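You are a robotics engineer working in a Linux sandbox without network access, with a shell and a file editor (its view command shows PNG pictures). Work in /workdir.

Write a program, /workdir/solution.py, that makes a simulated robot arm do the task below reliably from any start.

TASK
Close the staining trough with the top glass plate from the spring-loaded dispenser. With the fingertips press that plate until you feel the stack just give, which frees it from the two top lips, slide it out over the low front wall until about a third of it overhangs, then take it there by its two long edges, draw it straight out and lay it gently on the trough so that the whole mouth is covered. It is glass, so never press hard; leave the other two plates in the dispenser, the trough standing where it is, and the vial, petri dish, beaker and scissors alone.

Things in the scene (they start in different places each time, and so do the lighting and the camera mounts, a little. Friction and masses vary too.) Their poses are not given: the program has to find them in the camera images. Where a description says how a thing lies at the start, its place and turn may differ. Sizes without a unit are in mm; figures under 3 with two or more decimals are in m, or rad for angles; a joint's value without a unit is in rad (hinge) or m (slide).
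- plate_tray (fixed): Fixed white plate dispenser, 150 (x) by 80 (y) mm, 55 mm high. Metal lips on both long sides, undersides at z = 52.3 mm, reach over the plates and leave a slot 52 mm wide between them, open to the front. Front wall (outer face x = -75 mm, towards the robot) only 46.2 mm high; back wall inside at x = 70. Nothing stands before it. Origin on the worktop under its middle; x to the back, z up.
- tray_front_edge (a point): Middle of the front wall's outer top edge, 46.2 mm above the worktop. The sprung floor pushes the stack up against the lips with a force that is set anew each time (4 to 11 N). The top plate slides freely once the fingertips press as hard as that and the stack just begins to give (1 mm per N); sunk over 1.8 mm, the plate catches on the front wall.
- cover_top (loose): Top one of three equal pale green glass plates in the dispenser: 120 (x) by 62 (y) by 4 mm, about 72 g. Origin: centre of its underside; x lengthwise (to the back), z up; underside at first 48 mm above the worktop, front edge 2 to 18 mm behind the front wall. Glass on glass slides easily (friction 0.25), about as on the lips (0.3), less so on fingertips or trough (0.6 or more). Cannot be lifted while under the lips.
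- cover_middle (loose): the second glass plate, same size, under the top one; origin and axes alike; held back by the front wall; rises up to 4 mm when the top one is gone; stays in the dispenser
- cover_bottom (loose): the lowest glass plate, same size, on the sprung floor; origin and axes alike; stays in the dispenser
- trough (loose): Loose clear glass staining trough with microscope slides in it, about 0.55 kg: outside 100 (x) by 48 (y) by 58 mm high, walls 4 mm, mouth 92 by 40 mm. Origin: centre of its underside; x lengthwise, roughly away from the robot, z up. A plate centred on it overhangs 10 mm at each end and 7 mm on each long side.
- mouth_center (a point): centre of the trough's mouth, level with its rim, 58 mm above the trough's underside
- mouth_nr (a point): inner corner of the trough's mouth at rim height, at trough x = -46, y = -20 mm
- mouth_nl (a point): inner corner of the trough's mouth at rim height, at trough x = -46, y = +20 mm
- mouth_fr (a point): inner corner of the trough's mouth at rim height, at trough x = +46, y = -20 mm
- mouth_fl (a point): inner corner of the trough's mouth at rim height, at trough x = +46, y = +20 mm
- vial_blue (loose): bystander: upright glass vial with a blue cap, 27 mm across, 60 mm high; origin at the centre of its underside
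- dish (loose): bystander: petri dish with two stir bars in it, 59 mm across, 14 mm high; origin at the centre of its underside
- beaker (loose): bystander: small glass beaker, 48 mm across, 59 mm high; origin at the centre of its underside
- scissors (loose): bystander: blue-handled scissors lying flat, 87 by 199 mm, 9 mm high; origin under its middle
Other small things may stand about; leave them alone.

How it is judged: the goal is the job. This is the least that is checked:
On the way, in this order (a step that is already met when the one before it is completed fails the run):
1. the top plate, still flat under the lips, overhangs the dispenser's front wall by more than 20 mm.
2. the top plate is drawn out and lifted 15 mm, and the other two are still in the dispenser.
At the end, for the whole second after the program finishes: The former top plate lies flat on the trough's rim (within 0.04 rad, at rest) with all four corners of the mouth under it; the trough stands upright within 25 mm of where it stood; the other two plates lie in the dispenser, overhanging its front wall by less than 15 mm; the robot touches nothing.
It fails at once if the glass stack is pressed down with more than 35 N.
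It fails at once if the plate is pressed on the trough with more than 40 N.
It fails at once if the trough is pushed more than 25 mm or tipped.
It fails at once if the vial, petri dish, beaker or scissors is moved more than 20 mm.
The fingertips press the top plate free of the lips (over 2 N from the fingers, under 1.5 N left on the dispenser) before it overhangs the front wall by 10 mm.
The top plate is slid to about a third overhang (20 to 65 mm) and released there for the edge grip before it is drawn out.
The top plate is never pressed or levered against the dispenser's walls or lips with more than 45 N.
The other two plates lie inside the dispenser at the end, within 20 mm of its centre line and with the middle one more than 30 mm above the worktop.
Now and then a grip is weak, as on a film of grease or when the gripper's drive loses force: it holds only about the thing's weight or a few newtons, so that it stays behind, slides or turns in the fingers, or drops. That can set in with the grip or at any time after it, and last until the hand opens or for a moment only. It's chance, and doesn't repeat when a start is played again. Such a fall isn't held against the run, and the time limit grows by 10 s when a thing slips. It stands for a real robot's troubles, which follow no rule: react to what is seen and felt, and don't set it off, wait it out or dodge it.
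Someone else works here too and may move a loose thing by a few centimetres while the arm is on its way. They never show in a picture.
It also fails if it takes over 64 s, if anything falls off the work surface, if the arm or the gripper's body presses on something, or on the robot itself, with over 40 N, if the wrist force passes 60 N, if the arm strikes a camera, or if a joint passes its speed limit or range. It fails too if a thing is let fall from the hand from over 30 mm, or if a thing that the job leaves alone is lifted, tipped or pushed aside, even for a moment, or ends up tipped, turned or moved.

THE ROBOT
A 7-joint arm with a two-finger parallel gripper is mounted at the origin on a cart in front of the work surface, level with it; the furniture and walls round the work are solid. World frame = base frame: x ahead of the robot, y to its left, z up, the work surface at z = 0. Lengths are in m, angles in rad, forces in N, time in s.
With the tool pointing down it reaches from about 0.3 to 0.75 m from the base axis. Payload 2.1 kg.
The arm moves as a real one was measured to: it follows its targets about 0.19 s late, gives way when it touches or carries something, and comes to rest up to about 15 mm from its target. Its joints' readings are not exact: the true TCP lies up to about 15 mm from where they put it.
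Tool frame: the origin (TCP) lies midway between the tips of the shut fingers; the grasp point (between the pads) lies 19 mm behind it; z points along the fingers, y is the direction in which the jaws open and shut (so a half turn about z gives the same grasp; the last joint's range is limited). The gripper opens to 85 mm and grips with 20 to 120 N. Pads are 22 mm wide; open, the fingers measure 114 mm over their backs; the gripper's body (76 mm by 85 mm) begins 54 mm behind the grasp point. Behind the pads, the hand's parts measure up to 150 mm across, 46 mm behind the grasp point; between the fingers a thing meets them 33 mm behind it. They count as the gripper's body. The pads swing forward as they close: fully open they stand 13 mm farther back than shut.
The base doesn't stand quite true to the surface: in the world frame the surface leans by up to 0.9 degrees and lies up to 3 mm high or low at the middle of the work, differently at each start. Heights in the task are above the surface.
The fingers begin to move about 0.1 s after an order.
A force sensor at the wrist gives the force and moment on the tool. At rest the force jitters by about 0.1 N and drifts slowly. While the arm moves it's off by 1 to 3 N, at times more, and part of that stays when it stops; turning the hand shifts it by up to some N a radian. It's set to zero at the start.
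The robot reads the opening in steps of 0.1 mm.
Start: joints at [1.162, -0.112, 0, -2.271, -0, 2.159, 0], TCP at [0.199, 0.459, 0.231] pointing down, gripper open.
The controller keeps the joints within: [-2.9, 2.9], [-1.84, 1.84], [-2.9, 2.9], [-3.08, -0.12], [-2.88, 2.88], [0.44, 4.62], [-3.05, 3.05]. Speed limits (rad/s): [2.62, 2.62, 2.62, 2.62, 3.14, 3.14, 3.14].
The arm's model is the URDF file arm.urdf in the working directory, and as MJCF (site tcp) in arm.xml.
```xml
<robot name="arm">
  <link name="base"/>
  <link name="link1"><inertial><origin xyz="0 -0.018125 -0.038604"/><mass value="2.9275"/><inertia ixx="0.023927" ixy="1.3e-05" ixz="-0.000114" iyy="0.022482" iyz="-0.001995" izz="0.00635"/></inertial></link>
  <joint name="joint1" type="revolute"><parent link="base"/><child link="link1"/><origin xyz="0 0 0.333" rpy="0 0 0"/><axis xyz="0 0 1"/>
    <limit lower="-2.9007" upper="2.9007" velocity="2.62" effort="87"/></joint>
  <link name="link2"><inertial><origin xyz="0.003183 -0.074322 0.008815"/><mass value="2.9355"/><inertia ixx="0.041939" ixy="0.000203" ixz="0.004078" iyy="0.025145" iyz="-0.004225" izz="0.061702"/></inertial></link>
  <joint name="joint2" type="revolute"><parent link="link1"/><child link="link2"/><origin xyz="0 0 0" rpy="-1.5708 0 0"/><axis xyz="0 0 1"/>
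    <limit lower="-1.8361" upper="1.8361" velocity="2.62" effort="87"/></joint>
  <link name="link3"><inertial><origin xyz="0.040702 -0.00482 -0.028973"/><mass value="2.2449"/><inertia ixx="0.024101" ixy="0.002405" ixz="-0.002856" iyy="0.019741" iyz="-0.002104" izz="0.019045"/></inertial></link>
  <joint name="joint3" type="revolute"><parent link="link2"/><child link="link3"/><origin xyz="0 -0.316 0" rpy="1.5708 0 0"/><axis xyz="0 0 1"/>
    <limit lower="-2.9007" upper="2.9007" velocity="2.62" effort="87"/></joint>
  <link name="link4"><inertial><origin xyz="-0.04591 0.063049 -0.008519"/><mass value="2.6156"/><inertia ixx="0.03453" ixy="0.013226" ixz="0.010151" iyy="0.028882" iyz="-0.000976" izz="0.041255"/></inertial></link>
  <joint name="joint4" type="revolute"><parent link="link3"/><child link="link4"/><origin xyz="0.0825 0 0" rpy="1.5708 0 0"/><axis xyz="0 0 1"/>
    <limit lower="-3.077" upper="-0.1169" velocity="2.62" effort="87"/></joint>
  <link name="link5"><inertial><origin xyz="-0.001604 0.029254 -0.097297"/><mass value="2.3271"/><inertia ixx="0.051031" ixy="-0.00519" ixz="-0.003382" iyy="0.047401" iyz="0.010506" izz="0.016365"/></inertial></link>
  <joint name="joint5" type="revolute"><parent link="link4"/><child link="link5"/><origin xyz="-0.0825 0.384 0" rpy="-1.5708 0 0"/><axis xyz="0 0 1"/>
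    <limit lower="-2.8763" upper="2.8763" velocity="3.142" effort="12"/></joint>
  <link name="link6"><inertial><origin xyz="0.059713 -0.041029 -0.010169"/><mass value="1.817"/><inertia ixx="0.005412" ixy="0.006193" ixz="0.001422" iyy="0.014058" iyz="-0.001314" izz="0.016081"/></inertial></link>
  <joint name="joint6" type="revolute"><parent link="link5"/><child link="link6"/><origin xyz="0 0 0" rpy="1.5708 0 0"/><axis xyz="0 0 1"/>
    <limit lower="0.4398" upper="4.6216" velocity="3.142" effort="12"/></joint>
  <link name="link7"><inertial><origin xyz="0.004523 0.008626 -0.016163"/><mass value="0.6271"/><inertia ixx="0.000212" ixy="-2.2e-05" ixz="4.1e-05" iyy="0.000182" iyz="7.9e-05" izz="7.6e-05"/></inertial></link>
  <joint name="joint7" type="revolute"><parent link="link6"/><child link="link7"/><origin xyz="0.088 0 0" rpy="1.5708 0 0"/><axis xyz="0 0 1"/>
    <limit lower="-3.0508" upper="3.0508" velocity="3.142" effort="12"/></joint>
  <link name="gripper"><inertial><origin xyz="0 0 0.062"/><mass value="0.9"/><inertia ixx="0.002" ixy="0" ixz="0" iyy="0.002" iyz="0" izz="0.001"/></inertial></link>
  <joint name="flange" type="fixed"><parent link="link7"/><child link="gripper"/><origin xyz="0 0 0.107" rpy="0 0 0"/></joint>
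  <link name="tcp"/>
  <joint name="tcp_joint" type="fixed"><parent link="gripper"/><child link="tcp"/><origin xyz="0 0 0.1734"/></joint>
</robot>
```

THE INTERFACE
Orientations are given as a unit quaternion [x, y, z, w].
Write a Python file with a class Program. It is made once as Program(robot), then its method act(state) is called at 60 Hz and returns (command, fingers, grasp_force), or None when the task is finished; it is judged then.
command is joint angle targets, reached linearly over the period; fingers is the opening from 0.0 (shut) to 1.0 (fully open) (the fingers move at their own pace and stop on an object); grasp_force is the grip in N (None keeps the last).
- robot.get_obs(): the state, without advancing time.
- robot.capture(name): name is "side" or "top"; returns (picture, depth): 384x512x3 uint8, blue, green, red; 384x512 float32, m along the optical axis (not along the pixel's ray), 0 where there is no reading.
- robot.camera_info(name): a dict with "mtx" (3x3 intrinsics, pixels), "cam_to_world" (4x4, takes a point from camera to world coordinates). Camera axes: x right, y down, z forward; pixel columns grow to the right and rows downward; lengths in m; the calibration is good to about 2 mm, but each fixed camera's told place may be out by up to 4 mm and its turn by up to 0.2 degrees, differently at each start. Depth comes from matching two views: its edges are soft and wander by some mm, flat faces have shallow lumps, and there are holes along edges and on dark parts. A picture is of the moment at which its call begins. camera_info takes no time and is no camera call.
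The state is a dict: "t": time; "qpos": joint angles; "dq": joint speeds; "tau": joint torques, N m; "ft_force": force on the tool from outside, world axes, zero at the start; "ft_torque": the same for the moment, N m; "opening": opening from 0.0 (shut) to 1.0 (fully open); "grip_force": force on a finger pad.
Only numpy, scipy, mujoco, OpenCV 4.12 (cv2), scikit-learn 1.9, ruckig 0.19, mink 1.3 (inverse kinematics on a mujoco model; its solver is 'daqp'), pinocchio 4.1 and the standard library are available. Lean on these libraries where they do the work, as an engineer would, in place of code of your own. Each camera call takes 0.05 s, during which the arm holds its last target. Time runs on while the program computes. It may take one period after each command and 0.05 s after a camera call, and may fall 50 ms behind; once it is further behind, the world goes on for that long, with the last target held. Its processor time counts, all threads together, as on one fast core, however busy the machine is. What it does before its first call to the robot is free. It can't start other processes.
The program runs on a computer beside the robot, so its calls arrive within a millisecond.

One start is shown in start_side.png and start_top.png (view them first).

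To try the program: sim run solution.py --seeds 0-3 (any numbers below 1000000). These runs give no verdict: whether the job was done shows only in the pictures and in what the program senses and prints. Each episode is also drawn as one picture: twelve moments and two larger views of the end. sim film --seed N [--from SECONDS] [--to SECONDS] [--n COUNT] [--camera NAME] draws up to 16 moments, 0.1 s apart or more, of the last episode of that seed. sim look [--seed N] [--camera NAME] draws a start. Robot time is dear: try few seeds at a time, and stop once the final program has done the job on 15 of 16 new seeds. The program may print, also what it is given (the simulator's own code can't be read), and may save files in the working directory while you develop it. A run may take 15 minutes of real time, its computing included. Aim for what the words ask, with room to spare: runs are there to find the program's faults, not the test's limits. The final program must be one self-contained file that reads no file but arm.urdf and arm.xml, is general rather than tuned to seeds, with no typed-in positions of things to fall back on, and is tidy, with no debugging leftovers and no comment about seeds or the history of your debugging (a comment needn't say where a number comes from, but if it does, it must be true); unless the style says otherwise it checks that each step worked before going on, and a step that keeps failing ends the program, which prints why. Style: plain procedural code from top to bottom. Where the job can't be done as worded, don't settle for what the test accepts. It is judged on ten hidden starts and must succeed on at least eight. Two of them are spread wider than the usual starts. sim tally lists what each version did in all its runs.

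```bash
cd /workdir; ls -la; cat arm.xml; sim --help; nproc
```

View /workdir/start_side.png

View /workdir/start_top.png

```text
total 540
drwxr-xr-x  3 agent agent   4096 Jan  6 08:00 .
drwxr-xr-x 23 root  root    4096 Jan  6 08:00 ..
-rw-r--r--  1 agent agent   3548 Jan  1  1970 arm.urdf
-rw-r--r--  1 agent agent   2521 Jan  1  1970 arm.xml
drwxr-xr-x  2 agent agent   4096 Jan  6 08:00 pics
-rw-r--r--  1 agent agent 286855 Jan  1  1970 start_side.png
-rw-r--r--  1 agent agent 240910 Jan  1  1970 start_top.png
<mujoco model="arm">
  <compiler angle="radian" eulerseq="XYZ"/>
  <worldbody>
    <body name="link1" pos="0 0 0.333" euler="0 0 0">
      <joint name="joint1" axis="0 0 1" range="-2.9007 2.9007" armature="0.187"/>
      <inertial pos="0 -0.018125 -0.038604" mass="2.9275" fullinertia="0.023927 0.022482 0.00635 1.3e-05 -0.000114 -0.001995"/>
      <body name="link2" pos="0 0 0" euler="-1.5708 0 0">
        <joint name="joint2" axis="0 0 1" range="-1.8361 1.8361" armature="0.0886"/>
        <inertial pos="0.003183 -0.074322 0.008815" mass="2.9355" fullinertia="0.041939 0.025145 0.061702 0.000203 0.004078 -0.004225"/>
        <body name="link3" pos="0 -0.316 0" euler="1.5708 0 0">
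          <joint name="joint3" axis="0 0 1" range="-2.9007 2.9007" armature="0.0942"/>
          <inertial pos="0.040702 -0.00482 -0.028973" mass="2.2449" fullinertia="0.024101 0.019741 0.019045 0.002405 -0.002856 -0.002104"/>
          <body name="link4" pos="0.0825 0 0" euler="1.5708 0 0">
            <joint name="joint4" axis="0 0 1" range="-3.077 -0.1169" armature="0.119"/>
            <inertial pos="-0.04591 0.063049 -0.008519" mass="2.6156" fullinertia="0.03453 0.028882 0.041255 0.013226 0.010151 -0.000976"/>
            <body name="link5" pos="-0.0825 0.384 0" euler="-1.5708 0 0">
              <joint name="joint5" axis="0 0 1" range="-2.8763 2.8763" armature="0.0706"/>
              <inertial pos="-0.001604 0.029254 -0.097297" mass="2.3271" fullinertia="0.051031 0.047401 0.016365 -0.00519 -0.003382 0.010506"/>
              <body name="link6" pos="0 0 0" euler="1.5708 0 0">
                <joint name="joint6" axis="0 0 1" range="0.4398 4.6216" armature="0.0382"/>
                <inertial pos="0.059713 -0.041029 -0.010169" mass="1.817" fullinertia="0.005412 0.014058 0.016081 0.006193 0.001422 -0.001314"/>
                <body name="link7" pos="0.088 0 0" euler="1.5708 0 0">
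                  <joint name="joint7" axis="0 0 1" range="-3.0508 3.0508" armature="0.0348"/>
                  <inertial pos="0.004523 0.008626 -0.016163" mass="0.6271" fullinertia="0.000212 0.000182 7.6e-05 -2.2e-05 4.1e-05 7.9e-05"/>
                  <body name="gripper" pos="0 0 0.107" euler="0 0 0">
                    <inertial pos="0 0 0.062" mass="0.9" diaginertia="0.002 0.002 0.001"/>
                    <site name="tcp" pos="0 0 0.1734"/>
                  </body>
                </body>
              </body>
            </body>
          </body>
        </body>
      </body>
    </body>
  </worldbody>
</mujoco>usage: sim [-h] {run,look,film,tally} ...

positional arguments:
  {run,look,film,tally}

options:
  -h, --help            show this help message and exit
4
```

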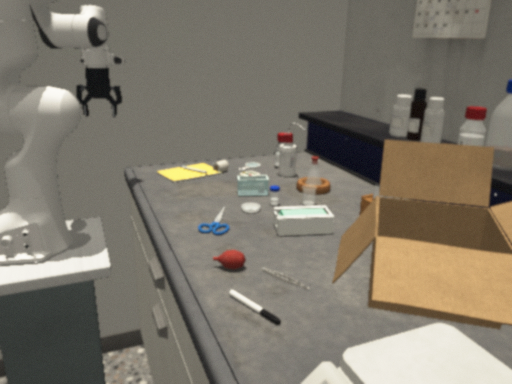

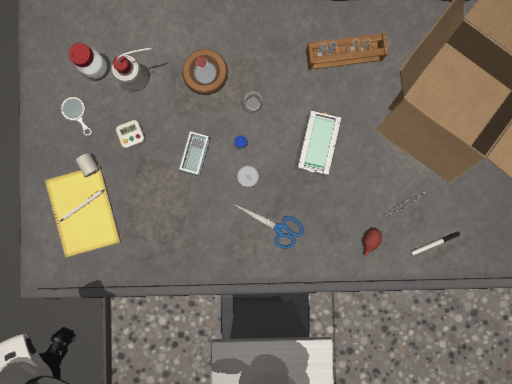

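```bash
cd /workdir; sim run --help; sim look --help; sim film --help; sim tally --help; ls pics; python -c "import matplotlib; print(matplotlib.__version__)"; which python
```

```text
usage: sim run [-h] [--seeds SEEDS] [--film] program

positional arguments:
  program

options:
  -h, --help     show this help message and exit
  --seeds SEEDS
  --film
usage: sim look [-h] [--seed SEED] [--camera CAMERA]

options:
  -h, --help       show this help message and exit
  --seed SEED
  --camera CAMERA
usage: sim film [-h] [--seed SEED] [--from START] [--to STOP] [--n N]
                [--camera CAMERA]

options:
  -h, --help       show this help message and exit
  --seed SEED
  --from START
  --to STOP
  --n N
  --camera CAMERA
usage: sim tally [-h] [program]

positional arguments:
  program

options:
  -h, --help  show this help message and exit
/bin/python
Traceback (most recent call last):
  File "<string>", line 1, in <module>
    import matplotlib; print(matplotlib.__version__)
    ^^^^^^^^^^^^^^^^^
ModuleNotFoundError: No module named 'matplotlib'
```

```bash
cd /workdir; mkdir -p data dev; cat > dev/cap.py <<'E'
import numpy as np, pickle, time, os, glob
class Program:
    def __init__(s, robot):
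        s.r=robot
    def act(s, st):
        d={}
        for c in ('top','side'):
            d[c]=[s.r.capture(c) for i in range(4)]
            d[c+'_info']=s.r.camera_info(c)
        d['st']=st
        n='/workdir/data/cap_%d.pkl'%(time.time()*1000)
        pickle.dump(d,open(n,'wb'))
        print(n, st, d['top_info'], d['side_info'])
        return None
E
time sim run dev/cap.py --seeds 0-5; ls data pics
```

```text
seed 0: ran (1.7 s)
  peaks (forces smoothed over 0.04 s; joint_speed as a share of its limit): {'wrist_N': 0.04, 'joint_speed': 0.0}
  printed:
    /workdir/data/cap_1799222502515.pkl {'t': 0.0, 'qpos': array([ 1.16199647e+00, -1.08720321e-01,  7.23298739e-06, -2.27080262e+00,
            2.86969773e-08,  2.15901313e+00,  7.14015510e-06]), 'dq': array([-7.98897272e-04, -2.80849856e-05, -3.83456402e-04,  3.85882072e-04,
            5.43455840e-04,  1.27289130e-03,  2.01342150e-04]), 'tau': array([ -0.16165563, -27.38603488,  -0.2053568 ,  23.00312298,
             0.64963863,   2.43186225,   0.14025138]), 'ft_force': array([0., 0., 0.]), 'ft_torque': array([-0.00291638, -0.00188642, -0.0043867 ]), 'grip_force': 0.0, 'opening': 0.999344262295082} {'mtx': array([[531.05791342,   0.        , 254.2167188 ],
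           [  0.        , 531.05791342, 181.69334466],
           [  0.        ,   0.        ,   1.        ]]), 'cam_to_world': array([[ 0.00411074, -0.99859748,  0.05278416,  0.51661326],
           [-0.99996919, -0.00375191,  0.00689542,  0.03355116],
           [-0.00668771, -0.05281088, -0.99858214,  1.38056604],
           [ 0.        ,  0.        ,  0.        ,  1.        ]])} {'mtx': array([[441.94958065,   0.        , 252.70088738],
           [  0.        , 441.94958065, 188.23724843],
           [  0.        ,   0.        ,   1.        ]]), 'cam_to_world': array([[ 0.92439864, -0.14392485,  0.35323193,  0.10773476],
           [-0.38065475, -0.28916815,  0.87834147, -1.13564656],
           [-0.02427174, -0.94639707, -0.32209232,  0.49286998],
           [ 0.        ,  0.        ,  0.        ,  1.        ]])}
seed 1: ran (1.7 s)
  peaks (forces smoothed over 0.04 s; joint_speed as a share of its limit): {'wrist_N': 0.06, 'joint_speed': 0.0}
  printed:
    /workdir/data/cap_1799222502784.pkl {'t': 0.0, 'qpos': array([ 1.16200090e+00, -1.08684598e-01,  8.98814331e-07, -2.27079744e+00,
            1.24930624e-06,  2.15902900e+00, -1.92350647e-06]), 'dq': array([-0.00049512, -0.0002794 ,  0.00062607,  0.0007178 ,  0.00052826,
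            0.00010013,  0.00028892]), 'tau': array([ -0.36563898, -26.97750157,  -0.40763797,  23.20461077,
             0.71484614,   2.48666314,   0.13868243]), 'ft_force': array([0., 0., 0.]), 'ft_torque': array([ 0.00432884, -0.00990418,  0.00293025]), 'grip_force': 0.0, 'opening': 0.999344262295082} {'mtx': array([[531.05791342,   0.        , 254.2167188 ],
           [  0.        , 531.05791342, 181.69334466],
           [  0.        ,   0.        ,   1.        ]]), 'cam_to_world': array([[-0.0192881 , -0.99968799,  0.01587115,  0.53558416],
           [-0.99977867,  0.0191516 , -0.00870809,  0.03476118],
           [ 0.00840141, -0.0160356 , -0.99983612,  1.37535438],
           [ 0.        ,  0.        ,  0.        ,  1.        ]])} {'mtx': array([[441.94958065,   0.        , 252.70088738],
           [  0.        , 441.94958065, 188.23724843],
           [  0.        ,   0.        ,   1.        ]]), 'cam_to_world': array([[ 0.92932421, -0.15303681,  0.33605989,  0.13167184],
           [-0.36866574, -0.33270133,  0.86798352, -1.12585961],
           [-0.02102586, -0.93053187, -0.36560683,  0.52910267],
           [ 0.        ,  0.        ,  0.        ,  1.        ]])}
seed 2: ran (1.7 s)
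  peaks (forces smoothed over 0.04 s; joint_speed as a share of its limit): {'wrist_N': 0.04, 'joint_speed': 0.0}
  printed:
    /workdir/data/cap_1799222501734.pkl {'t': 0.0, 'qpos': array([ 1.16200703e+00, -1.08723260e-01,  4.08943077e-06, -2.27080572e+00,
           -3.52183950e-06,  2.15902807e+00,  1.10868808e-06]), 'dq': array([ 6.91039982e-04, -5.58634541e-04, -6.88550943e-06, -9.28012452e-04,
            1.37781189e-04,  5.75713423e-04, -1.09799052e-04]), 'tau': array([ -0.11071941, -27.45727884,  -0.21825733,  22.97430292,
             0.66797326,   2.43002707,   0.06511376]), 'ft_force': array([0., 0., 0.]), 'ft_torque': array([ 0.0010902 ,  0.00568766, -0.00309771]), 'grip_force': 0.0, 'opening': 0.999344262295082} {'mtx': array([[531.05791342,   0.        , 254.2167188 ],
           [  0.        , 531.05791342, 181.69334466],
           [  0.        ,   0.        ,   1.        ]]), 'cam_to_world': array([[-0.0290984 , -0.99820172,  0.05240819,  0.4993251 ],
           [-0.99947443,  0.02980483,  0.01274858,  0.01248173],
           [-0.01428767, -0.05200969, -0.99854437,  1.40064355],
           [ 0.        ,  0.        ,  0.        ,  1.        ]])} {'mtx': array([[441.94958065,   0.        , 252.70088738],
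           [  0.        , 441.94958065, 188.23724843],
           [  0.        ,   0.        ,   1.        ]]), 'cam_to_world': array([[ 0.929838  , -0.13397026,  0.34271454,  0.12831272],
           [-0.36744721, -0.28846658,  0.88417735, -1.13788761],
           [-0.01959178, -0.9480712 , -0.31745419,  0.5035706 ],
           [ 0.        ,  0.        ,  0.        ,  1.        ]])}
seed 3: ran (1.7 s)
  peaks (forces smoothed over 0.04 s; joint_speed as a share of its limit): {'wrist_N': 0.06, 'joint_speed': 0.0}
  printed:
    /workdir/data/cap_1799222502342.pkl {'t': 0.0, 'qpos': array([ 1.16200260e+00, -1.08720672e-01, -8.72165008e-07, -2.27080444e+00,
            7.30181210e-06,  2.15902172e+00,  2.69894860e-06]), 'dq': array([-1.94005772e-05,  2.81326452e-04, -2.75635675e-04, -4.35711953e-04,
            8.40263229e-05, -3.84625935e-04, -3.31416922e-05]), 'tau': array([  0.32524758, -27.40809412,   0.21772909,  22.91738174,
             0.67129153,   2.47153963,   0.15335326]), 'ft_force': array([0., 0., 0.]), 'ft_torque': array([-0.00288103, -0.00400515, -0.00612457]), 'grip_force': 0.0, 'opening': 0.999344262295082} {'mtx': array([[531.05791342,   0.        , 254.2167188 ],
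           [  0.        , 531.05791342, 181.69334466],
           [  0.        ,   0.        ,   1.        ]]), 'cam_to_world': array([[-0.01250713, -0.99861297,  0.051144  ,  0.49773111],
           [-0.99988531,  0.01292718,  0.00789049,  0.02048765],
           [-0.00854069, -0.05103945, -0.99866012,  1.393453  ],
           [ 0.        ,  0.        ,  0.        ,  1.        ]])} {'mtx': array([[441.94958065,   0.        , 252.70088738],
           [  0.        , 441.94958065, 188.23724843],
           [  0.        ,   0.        ,   1.        ]]), 'cam_to_world': array([[ 0.9297214 , -0.08785865,  0.35762967,  0.09973423],
           [-0.36612449, -0.32504065,  0.87195266, -1.13811141],
           [ 0.03963559, -0.94161002, -0.33436445,  0.49936057],
           [ 0.        ,  0.        ,  0.        ,  1.        ]])}
seed 4: ran (1.7 s)
  peaks (forces smoothed over 0.04 s; joint_speed as a share of its limit): {'wrist_N': 0.04, 'joint_speed': 0.0}
  printed:
    /workdir/data/cap_1799222522376.pkl {'t': 0.0, 'qpos': array([ 1.16200185e+00, -1.08683539e-01,  2.67563476e-06, -2.27078953e+00,
            2.30204416e-06,  2.15902608e+00, -7.29767359e-06]), 'dq': array([-1.91092682e-04, -6.93122484e-04, -2.77200063e-04, -1.00231683e-04,
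            1.97752121e-04, -8.97488583e-05,  4.59263110e-05]), 'tau': array([ -0.24313222, -27.0927822 ,  -0.38242656,  23.13719961,
             0.64004176,   2.5567682 ,   0.0475424 ]), 'ft_force': array([0., 0., 0.]), 'ft_torque': array([ 0.01137588, -0.00817063,  0.01221639]), 'grip_force': 0.0, 'opening': 0.999344262295082} {'mtx': array([[531.05791342,   0.        , 254.2167188 ],
           [  0.        , 531.05791342, 181.69334466],
           [  0.        ,   0.        ,   1.        ]]), 'cam_to_world': array([[-0.03155841, -0.99842639,  0.04635536,  0.5323892 ],
           [-0.99945253,  0.03106191, -0.01139254,  0.03576405],
           [ 0.00993472, -0.04668951, -0.99886005,  1.37575667],
           [ 0.        ,  0.        ,  0.        ,  1.        ]])} {'mtx': array([[441.94958065,   0.        , 252.70088738],
           [  0.        , 441.94958065, 188.23724843],
           [  0.        ,   0.        ,   1.        ]]), 'cam_to_world': array([[ 0.92668199, -0.11736749,  0.35705093,  0.11891315],
           [-0.37557812, -0.32505885,  0.86791579, -1.12293252],
           [ 0.01419746, -0.93838245, -0.34530685,  0.53330354],
           [ 0.        ,  0.        ,  0.        ,  1.        ]])}
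seed 5: ran (1.7 s)
  peaks (forces smoothed over 0.04 s; joint_speed as a share of its limit): {'wrist_N': 0.03, 'joint_speed': 0.0}
  printed:
    /workdir/data/cap_1799222521436.pkl {'t': 0.0, 'qpos': array([ 1.16200304e+00, -1.08731791e-01,  1.51161110e-06, -2.27081484e+00,
            3.08851184e-06,  2.15901576e+00, -8.81219126e-06]), 'dq': array([-2.31455701e-04, -9.85669138e-04,  7.90743324e-05,  6.35212099e-05,
            2.76906171e-04, -1.15595299e-03, -4.44718947e-04]), 'tau': array([ -0.15387462, -27.55818833,  -0.24968871,  22.86765179,
             0.62014733,   2.41040341,   0.16890774]), 'ft_force': array([0., 0., 0.]), 'ft_torque': array([-0.00096139,  0.00257334,  0.0041251 ]), 'grip_force': 0.0, 'opening': 0.999344262295082} {'mtx': array([[531.05791342,   0.        , 254.2167188 ],
           [  0.        , 531.05791342, 181.69334466],
           [  0.        ,   0.        ,   1.        ]]), 'cam_to_world': array([[-0.0185376 , -0.99799104,  0.06058251,  0.4944681 ],
           [-0.99977588,  0.01912226,  0.00908508,  0.01461328],
           [-0.0102253 , -0.06040052, -0.99812185,  1.40088602],
           [ 0.        ,  0.        ,  0.        ,  1.        ]])} {'mtx': array([[441.94958065,   0.        , 252.70088738],
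           [  0.        , 441.94958065, 188.23724843],
           [  0.        ,   0.        ,   1.        ]]), 'cam_to_world': array([[ 0.93678444, -0.13426736,  0.32312101,  0.13732637],
           [-0.34903429, -0.29338887,  0.88999889, -1.14272573],
           [-0.02469769, -0.94651743, -0.32170605,  0.49169656],
           [ 0.        ,  0.        ,  0.        ,  1.        ]])}
6 run
data:
cap_1799222501734.pkl
cap_1799222502342.pkl
cap_1799222502515.pkl
cap_1799222502784.pkl
cap_1799222521436.pkl
cap_1799222522376.pkl

pics:

real	0m42.201s
user	0m0.047s
sys	0m0.008s
```

```bash
cd /workdir; cd data; mv cap_1799222502515.pkl s0.pkl; mv cap_1799222502784.pkl s1.pkl; mv cap_1799222501734.pkl s2.pkl; mv cap_1799222502342.pkl s3.pkl; mv cap_1799222522376.pkl s4.pkl; mv cap_1799222521436.pkl s5.pkl; cd ..
cat > dev/v1.py <<'E'
import pickle,cv2,numpy as np
ims=[];
for i in range(6):
    d=pickle.load(open(f'data/s{i}.pkl','rb'))
    ims.append(d['top'][0][0])
cv2.imwrite('data/a.png',np.vstack([np.hstack(ims[:3]),np.hstack(ims[3:])]))
d=pickle.load(open(f'data/s0.pkl','rb'))
def cloud(dep,info):
    K=info['mtx'];T=info['cam_to_world']
    v,u=np.mgrid[:384,:512]
    P=np.stack([(u-K[0,2])/K[0,0]*dep,(v-K[1,2])/K[1,1]*dep,dep],-1)
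    return P@T[:3,:3].T+T[:3,3]
rows=[]
for c,(x0,x1,y0,y1) in (('top',(160,360,90,220)),('side',(190,390,140,270))):
    im,dep=d[c][0]
    z=cloud(dep,d[c+'_info'])[...,2]
    zc=cv2.applyColorMap(np.clip((z+0.01)/0.08*255,0,255).astype(np.uint8),cv2.COLORMAP_JET); zc[dep==0]=0
    rows.append(np.hstack([cv2.resize(a[y0:y1,x0:x1],None,fx=4,fy=4,interpolation=cv2.INTER_NEAREST) for a in (im,zc)]))
    print(np.std(d[c][0][0].astype(float)-d[c][1][0]), np.median(np.abs(d[c][0][1]-d[c][1][1])))
cv2.imwrite('data/b.png',np.vstack(rows))
E
python dev/v1.py
```

View /workdir/data/a.png

View /workdir/data/b.png

```text
0.5838489977411813 0.0033384562
2.4707549388712553 0.0028727055
```

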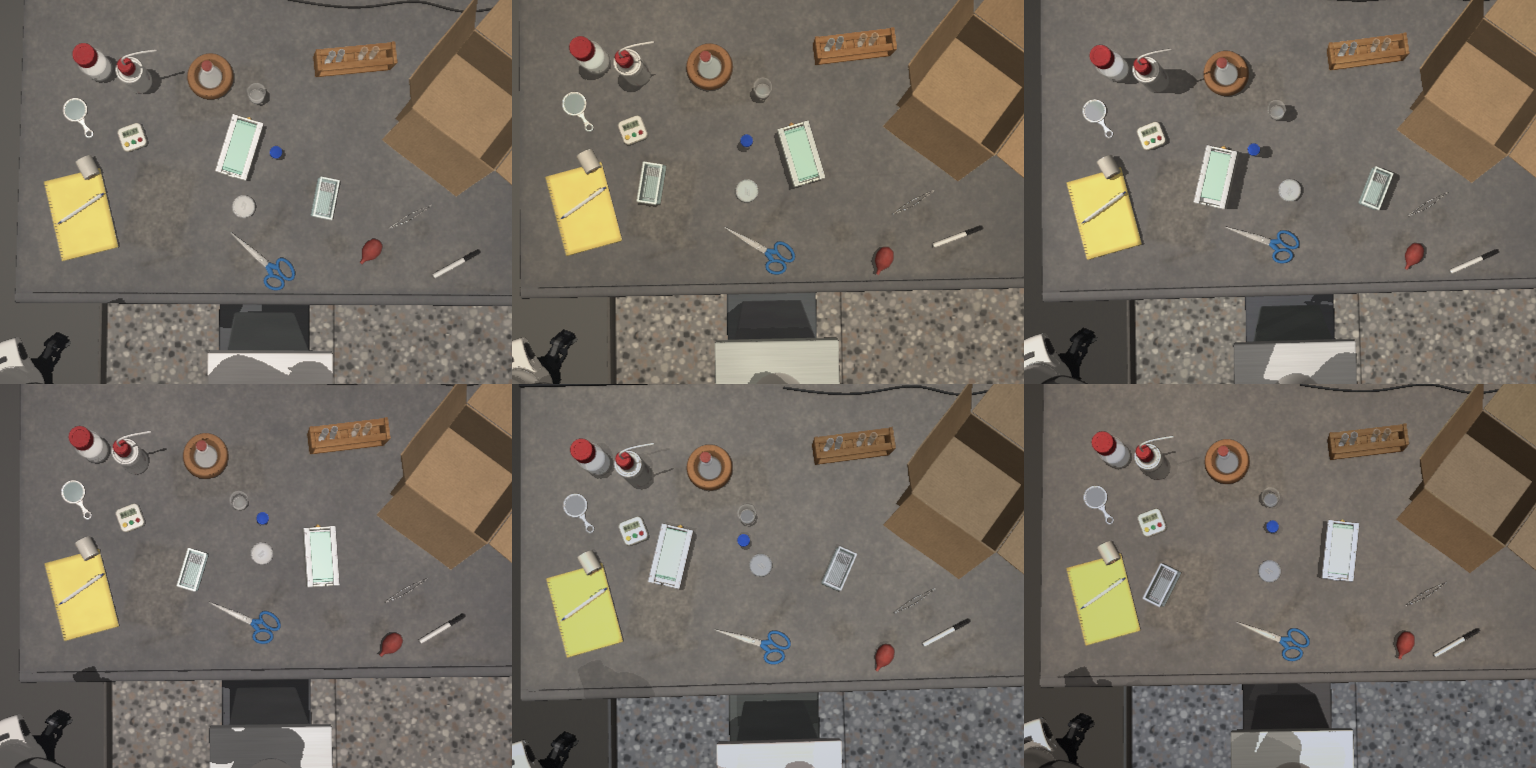

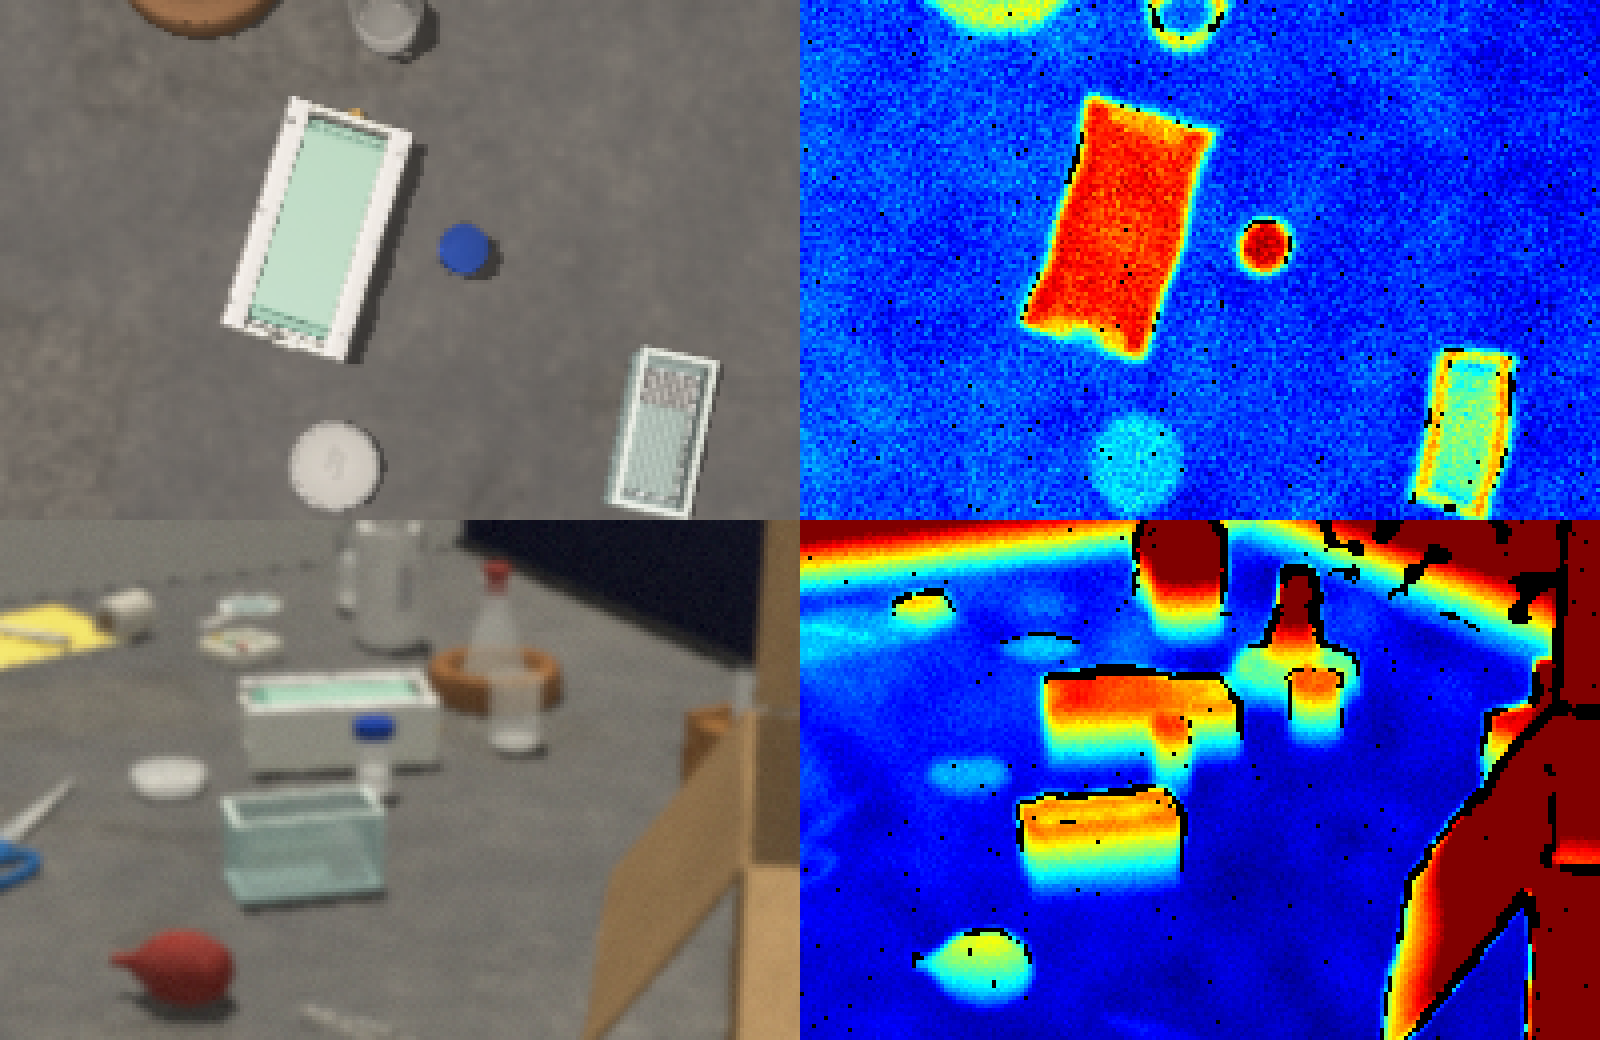

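```bash
cd /workdir; cat > dev/per.py <<'E'
import pickle,cv2,numpy as np,time
from scipy import optimize, ndimage
class View:
    def __init__(s,frames,info):
        s.im=np.mean([f[0] for f in frames],0).astype(np.float32)
        D=np.array([f[1] for f in frames]); n=(D>0).sum(0)
        s.dep=np.where(n>0,D.sum(0)/np.maximum(n,1),np.nan).astype(np.float32)
        s.K=info['mtx'];s.T=info['cam_to_world']
        v,u=np.mgrid[:384,:512];K=s.K
        s.P=np.stack([(u-K[0,2])/K[0,0]*s.dep,(v-K[1,2])/K[1,1]*s.dep,s.dep],-1)@s.T[:3,:3].T+s.T[:3,3]
    def proj(s,p):
        c=(p-s.T[:3,3])@s.T[:3,:3]
        return (c[...,0]/c[...,2]*s.K[0,0]+s.K[0,2]).astype(np.float32),(c[...,1]/c[...,2]*s.K[1,1]+s.K[1,2]).astype(np.float32)
    def samp(s,img,p,interp=cv2.INTER_LINEAR):
        u,v=s.proj(p); return cv2.remap(img,u,v,interp)
def plane(V):
    P=V.P[::3,::3].reshape(-1,3);P=P[(P[:,0]>.33)&(P[:,0]<.85)&(abs(P[:,1])<.45)&(abs(P[:,2])<.025)]
    A=np.c_[P[:,:2],np.ones(len(P))];k=np.ones(len(P),bool)
    for tol in (.01,.006,.004,.004):
        c=np.linalg.lstsq(A[k],P[k,2],rcond=None)[0];k=abs(A@c-P[:,2])<tol
    return c
def grid(c,pose,h,xs,ys):
    X,Y=np.meshgrid(xs,ys,indexing='ij');a=pose[2]
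    x=pose[0]+X*np.cos(a)-Y*np.sin(a);y=pose[1]+X*np.sin(a)+Y*np.cos(a)
    return np.stack([x,y,c[0]*x+c[1]*y+c[2]+h],-1)
def coarse(V,c,L,W,lo,hi):
    H=np.nan_to_num(V.P[...,2]-(V.P[...,:2]@c[:2]+c[2]),nan=0.03).astype(np.float32)
    r=.004;xs=np.arange(-.33,.33,r);ys=np.arange(-.5,.5,r);best=(-9,)
    l,w=round(L/r),round(W/r)
    for a in np.arange(-.9,.91,.06):
        G=grid(c,(.58,0,a),.055,xs,ys);h=V.samp(H,G)
        band=((h>lo)&(h<hi)).astype(np.float32);up=(h>.022).astype(np.float32)
        box=lambda m,a,b:cv2.boxFilter(m,-1,(b,a),normalize=False)
        s=box(band,l,w)/(l*w)-(box(up,l+8,w+8)-box(up,l+2,w+2))/((l+8)*(w+8)-(l+2)*(w+2))
        i=np.unravel_index(s.argmax(),s.shape)
        if s[i]>best[0]:best=(s[i],np.array([*G[i][:2],a]))
    return best
if __name__=='__main__':
    rows=[]
    for i in range(6):
        d=pickle.load(open(f'data/s{i}.pkl','rb'));V=View(d['top'],d['top_info']);c=plane(V)
        S=View(d['side'],d['side_info'])
        t=time.time();a=coarse(V,c,.15,.08,.04,.065);b=coarse(V,c,.1,.048,.022,.065);print(c,plane(S),a,b,time.time()-t)
        xs=np.arange(.09,-.09,-.0004);ys=np.arange(.052,-.052,-.0004)
        rows.append(np.vstack([V.samp(V.im,grid(c,a[1],.055,xs,ys),cv2.INTER_CUBIC),V.samp(V.im,grid(c,b[1],.058,xs,ys),cv2.INTER_CUBIC)]))
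    cv2.imwrite('data/a.png',np.hstack(rows))
E
python dev/per.py
```

View /workdir/data/a.png

```text
[-0.00061628  0.00784585  0.00432323] [-0.00448066  0.01180631  0.00134754] (np.float32(0.8710526), array([ 0.67496839,  0.08367201, -0.3       ])) (np.float32(0.91312057), array([ 0.54961512, -0.13257737, -0.24      ])) 0.18950295448303223
[-0.01365206  0.00124103  0.00470016] [-0.01184248 -0.00164365  0.00561307] (np.float32(0.9052632), array([ 0.62625473, -0.06280526,  0.24      ])) (np.float32(0.89056736), array([ 0.56162056,  0.31233667, -0.18      ])) 0.16674041748046875
[ 0.00365465  0.0119827  -0.00018211] [ 0.00713762  0.01357107 -0.00191519] (np.float32(0.8552632), array([ 0.59043024,  0.18937584, -0.3       ])) (np.float32(0.9664539), array([ 0.55179734, -0.21520365, -0.42      ])) 0.182356595993042
[ 0.01463615  0.00184551 -0.01149229] [ 0.01468473  0.00161118 -0.01481135] (np.float32(0.875), array([ 0.59015151, -0.13563535,  0.06      ])) (np.float32(0.9266667), array([ 0.55749531,  0.1911898 , -0.3       ])) 0.17267560958862305
[-0.0116862  -0.00231152  0.00185091] [-0.0076872  -0.00030799  0.00575842] (np.float32(0.86682147), array([ 0.62915476,  0.25976106, -0.24      ])) (np.float32(0.88666666), array([ 0.58453652, -0.16019806, -0.48      ])) 0.1937398910522461
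[-3.67631085e-04  1.26398257e-02  2.52770974e-05] [-0.000954    0.01366592  0.003866  ] (np.float32(0.8618421), array([ 0.61479612, -0.12909388, -0.12      ])) (np.float32(0.9633333), array([ 0.5316798,  0.3272998, -0.48     ])) 0.13553237915039062
[ WARN:0@2.392] global loadsave.cpp:1063 imwrite_ Unsupported depth image for selected encoder is fallbacked to CV_8U.
```

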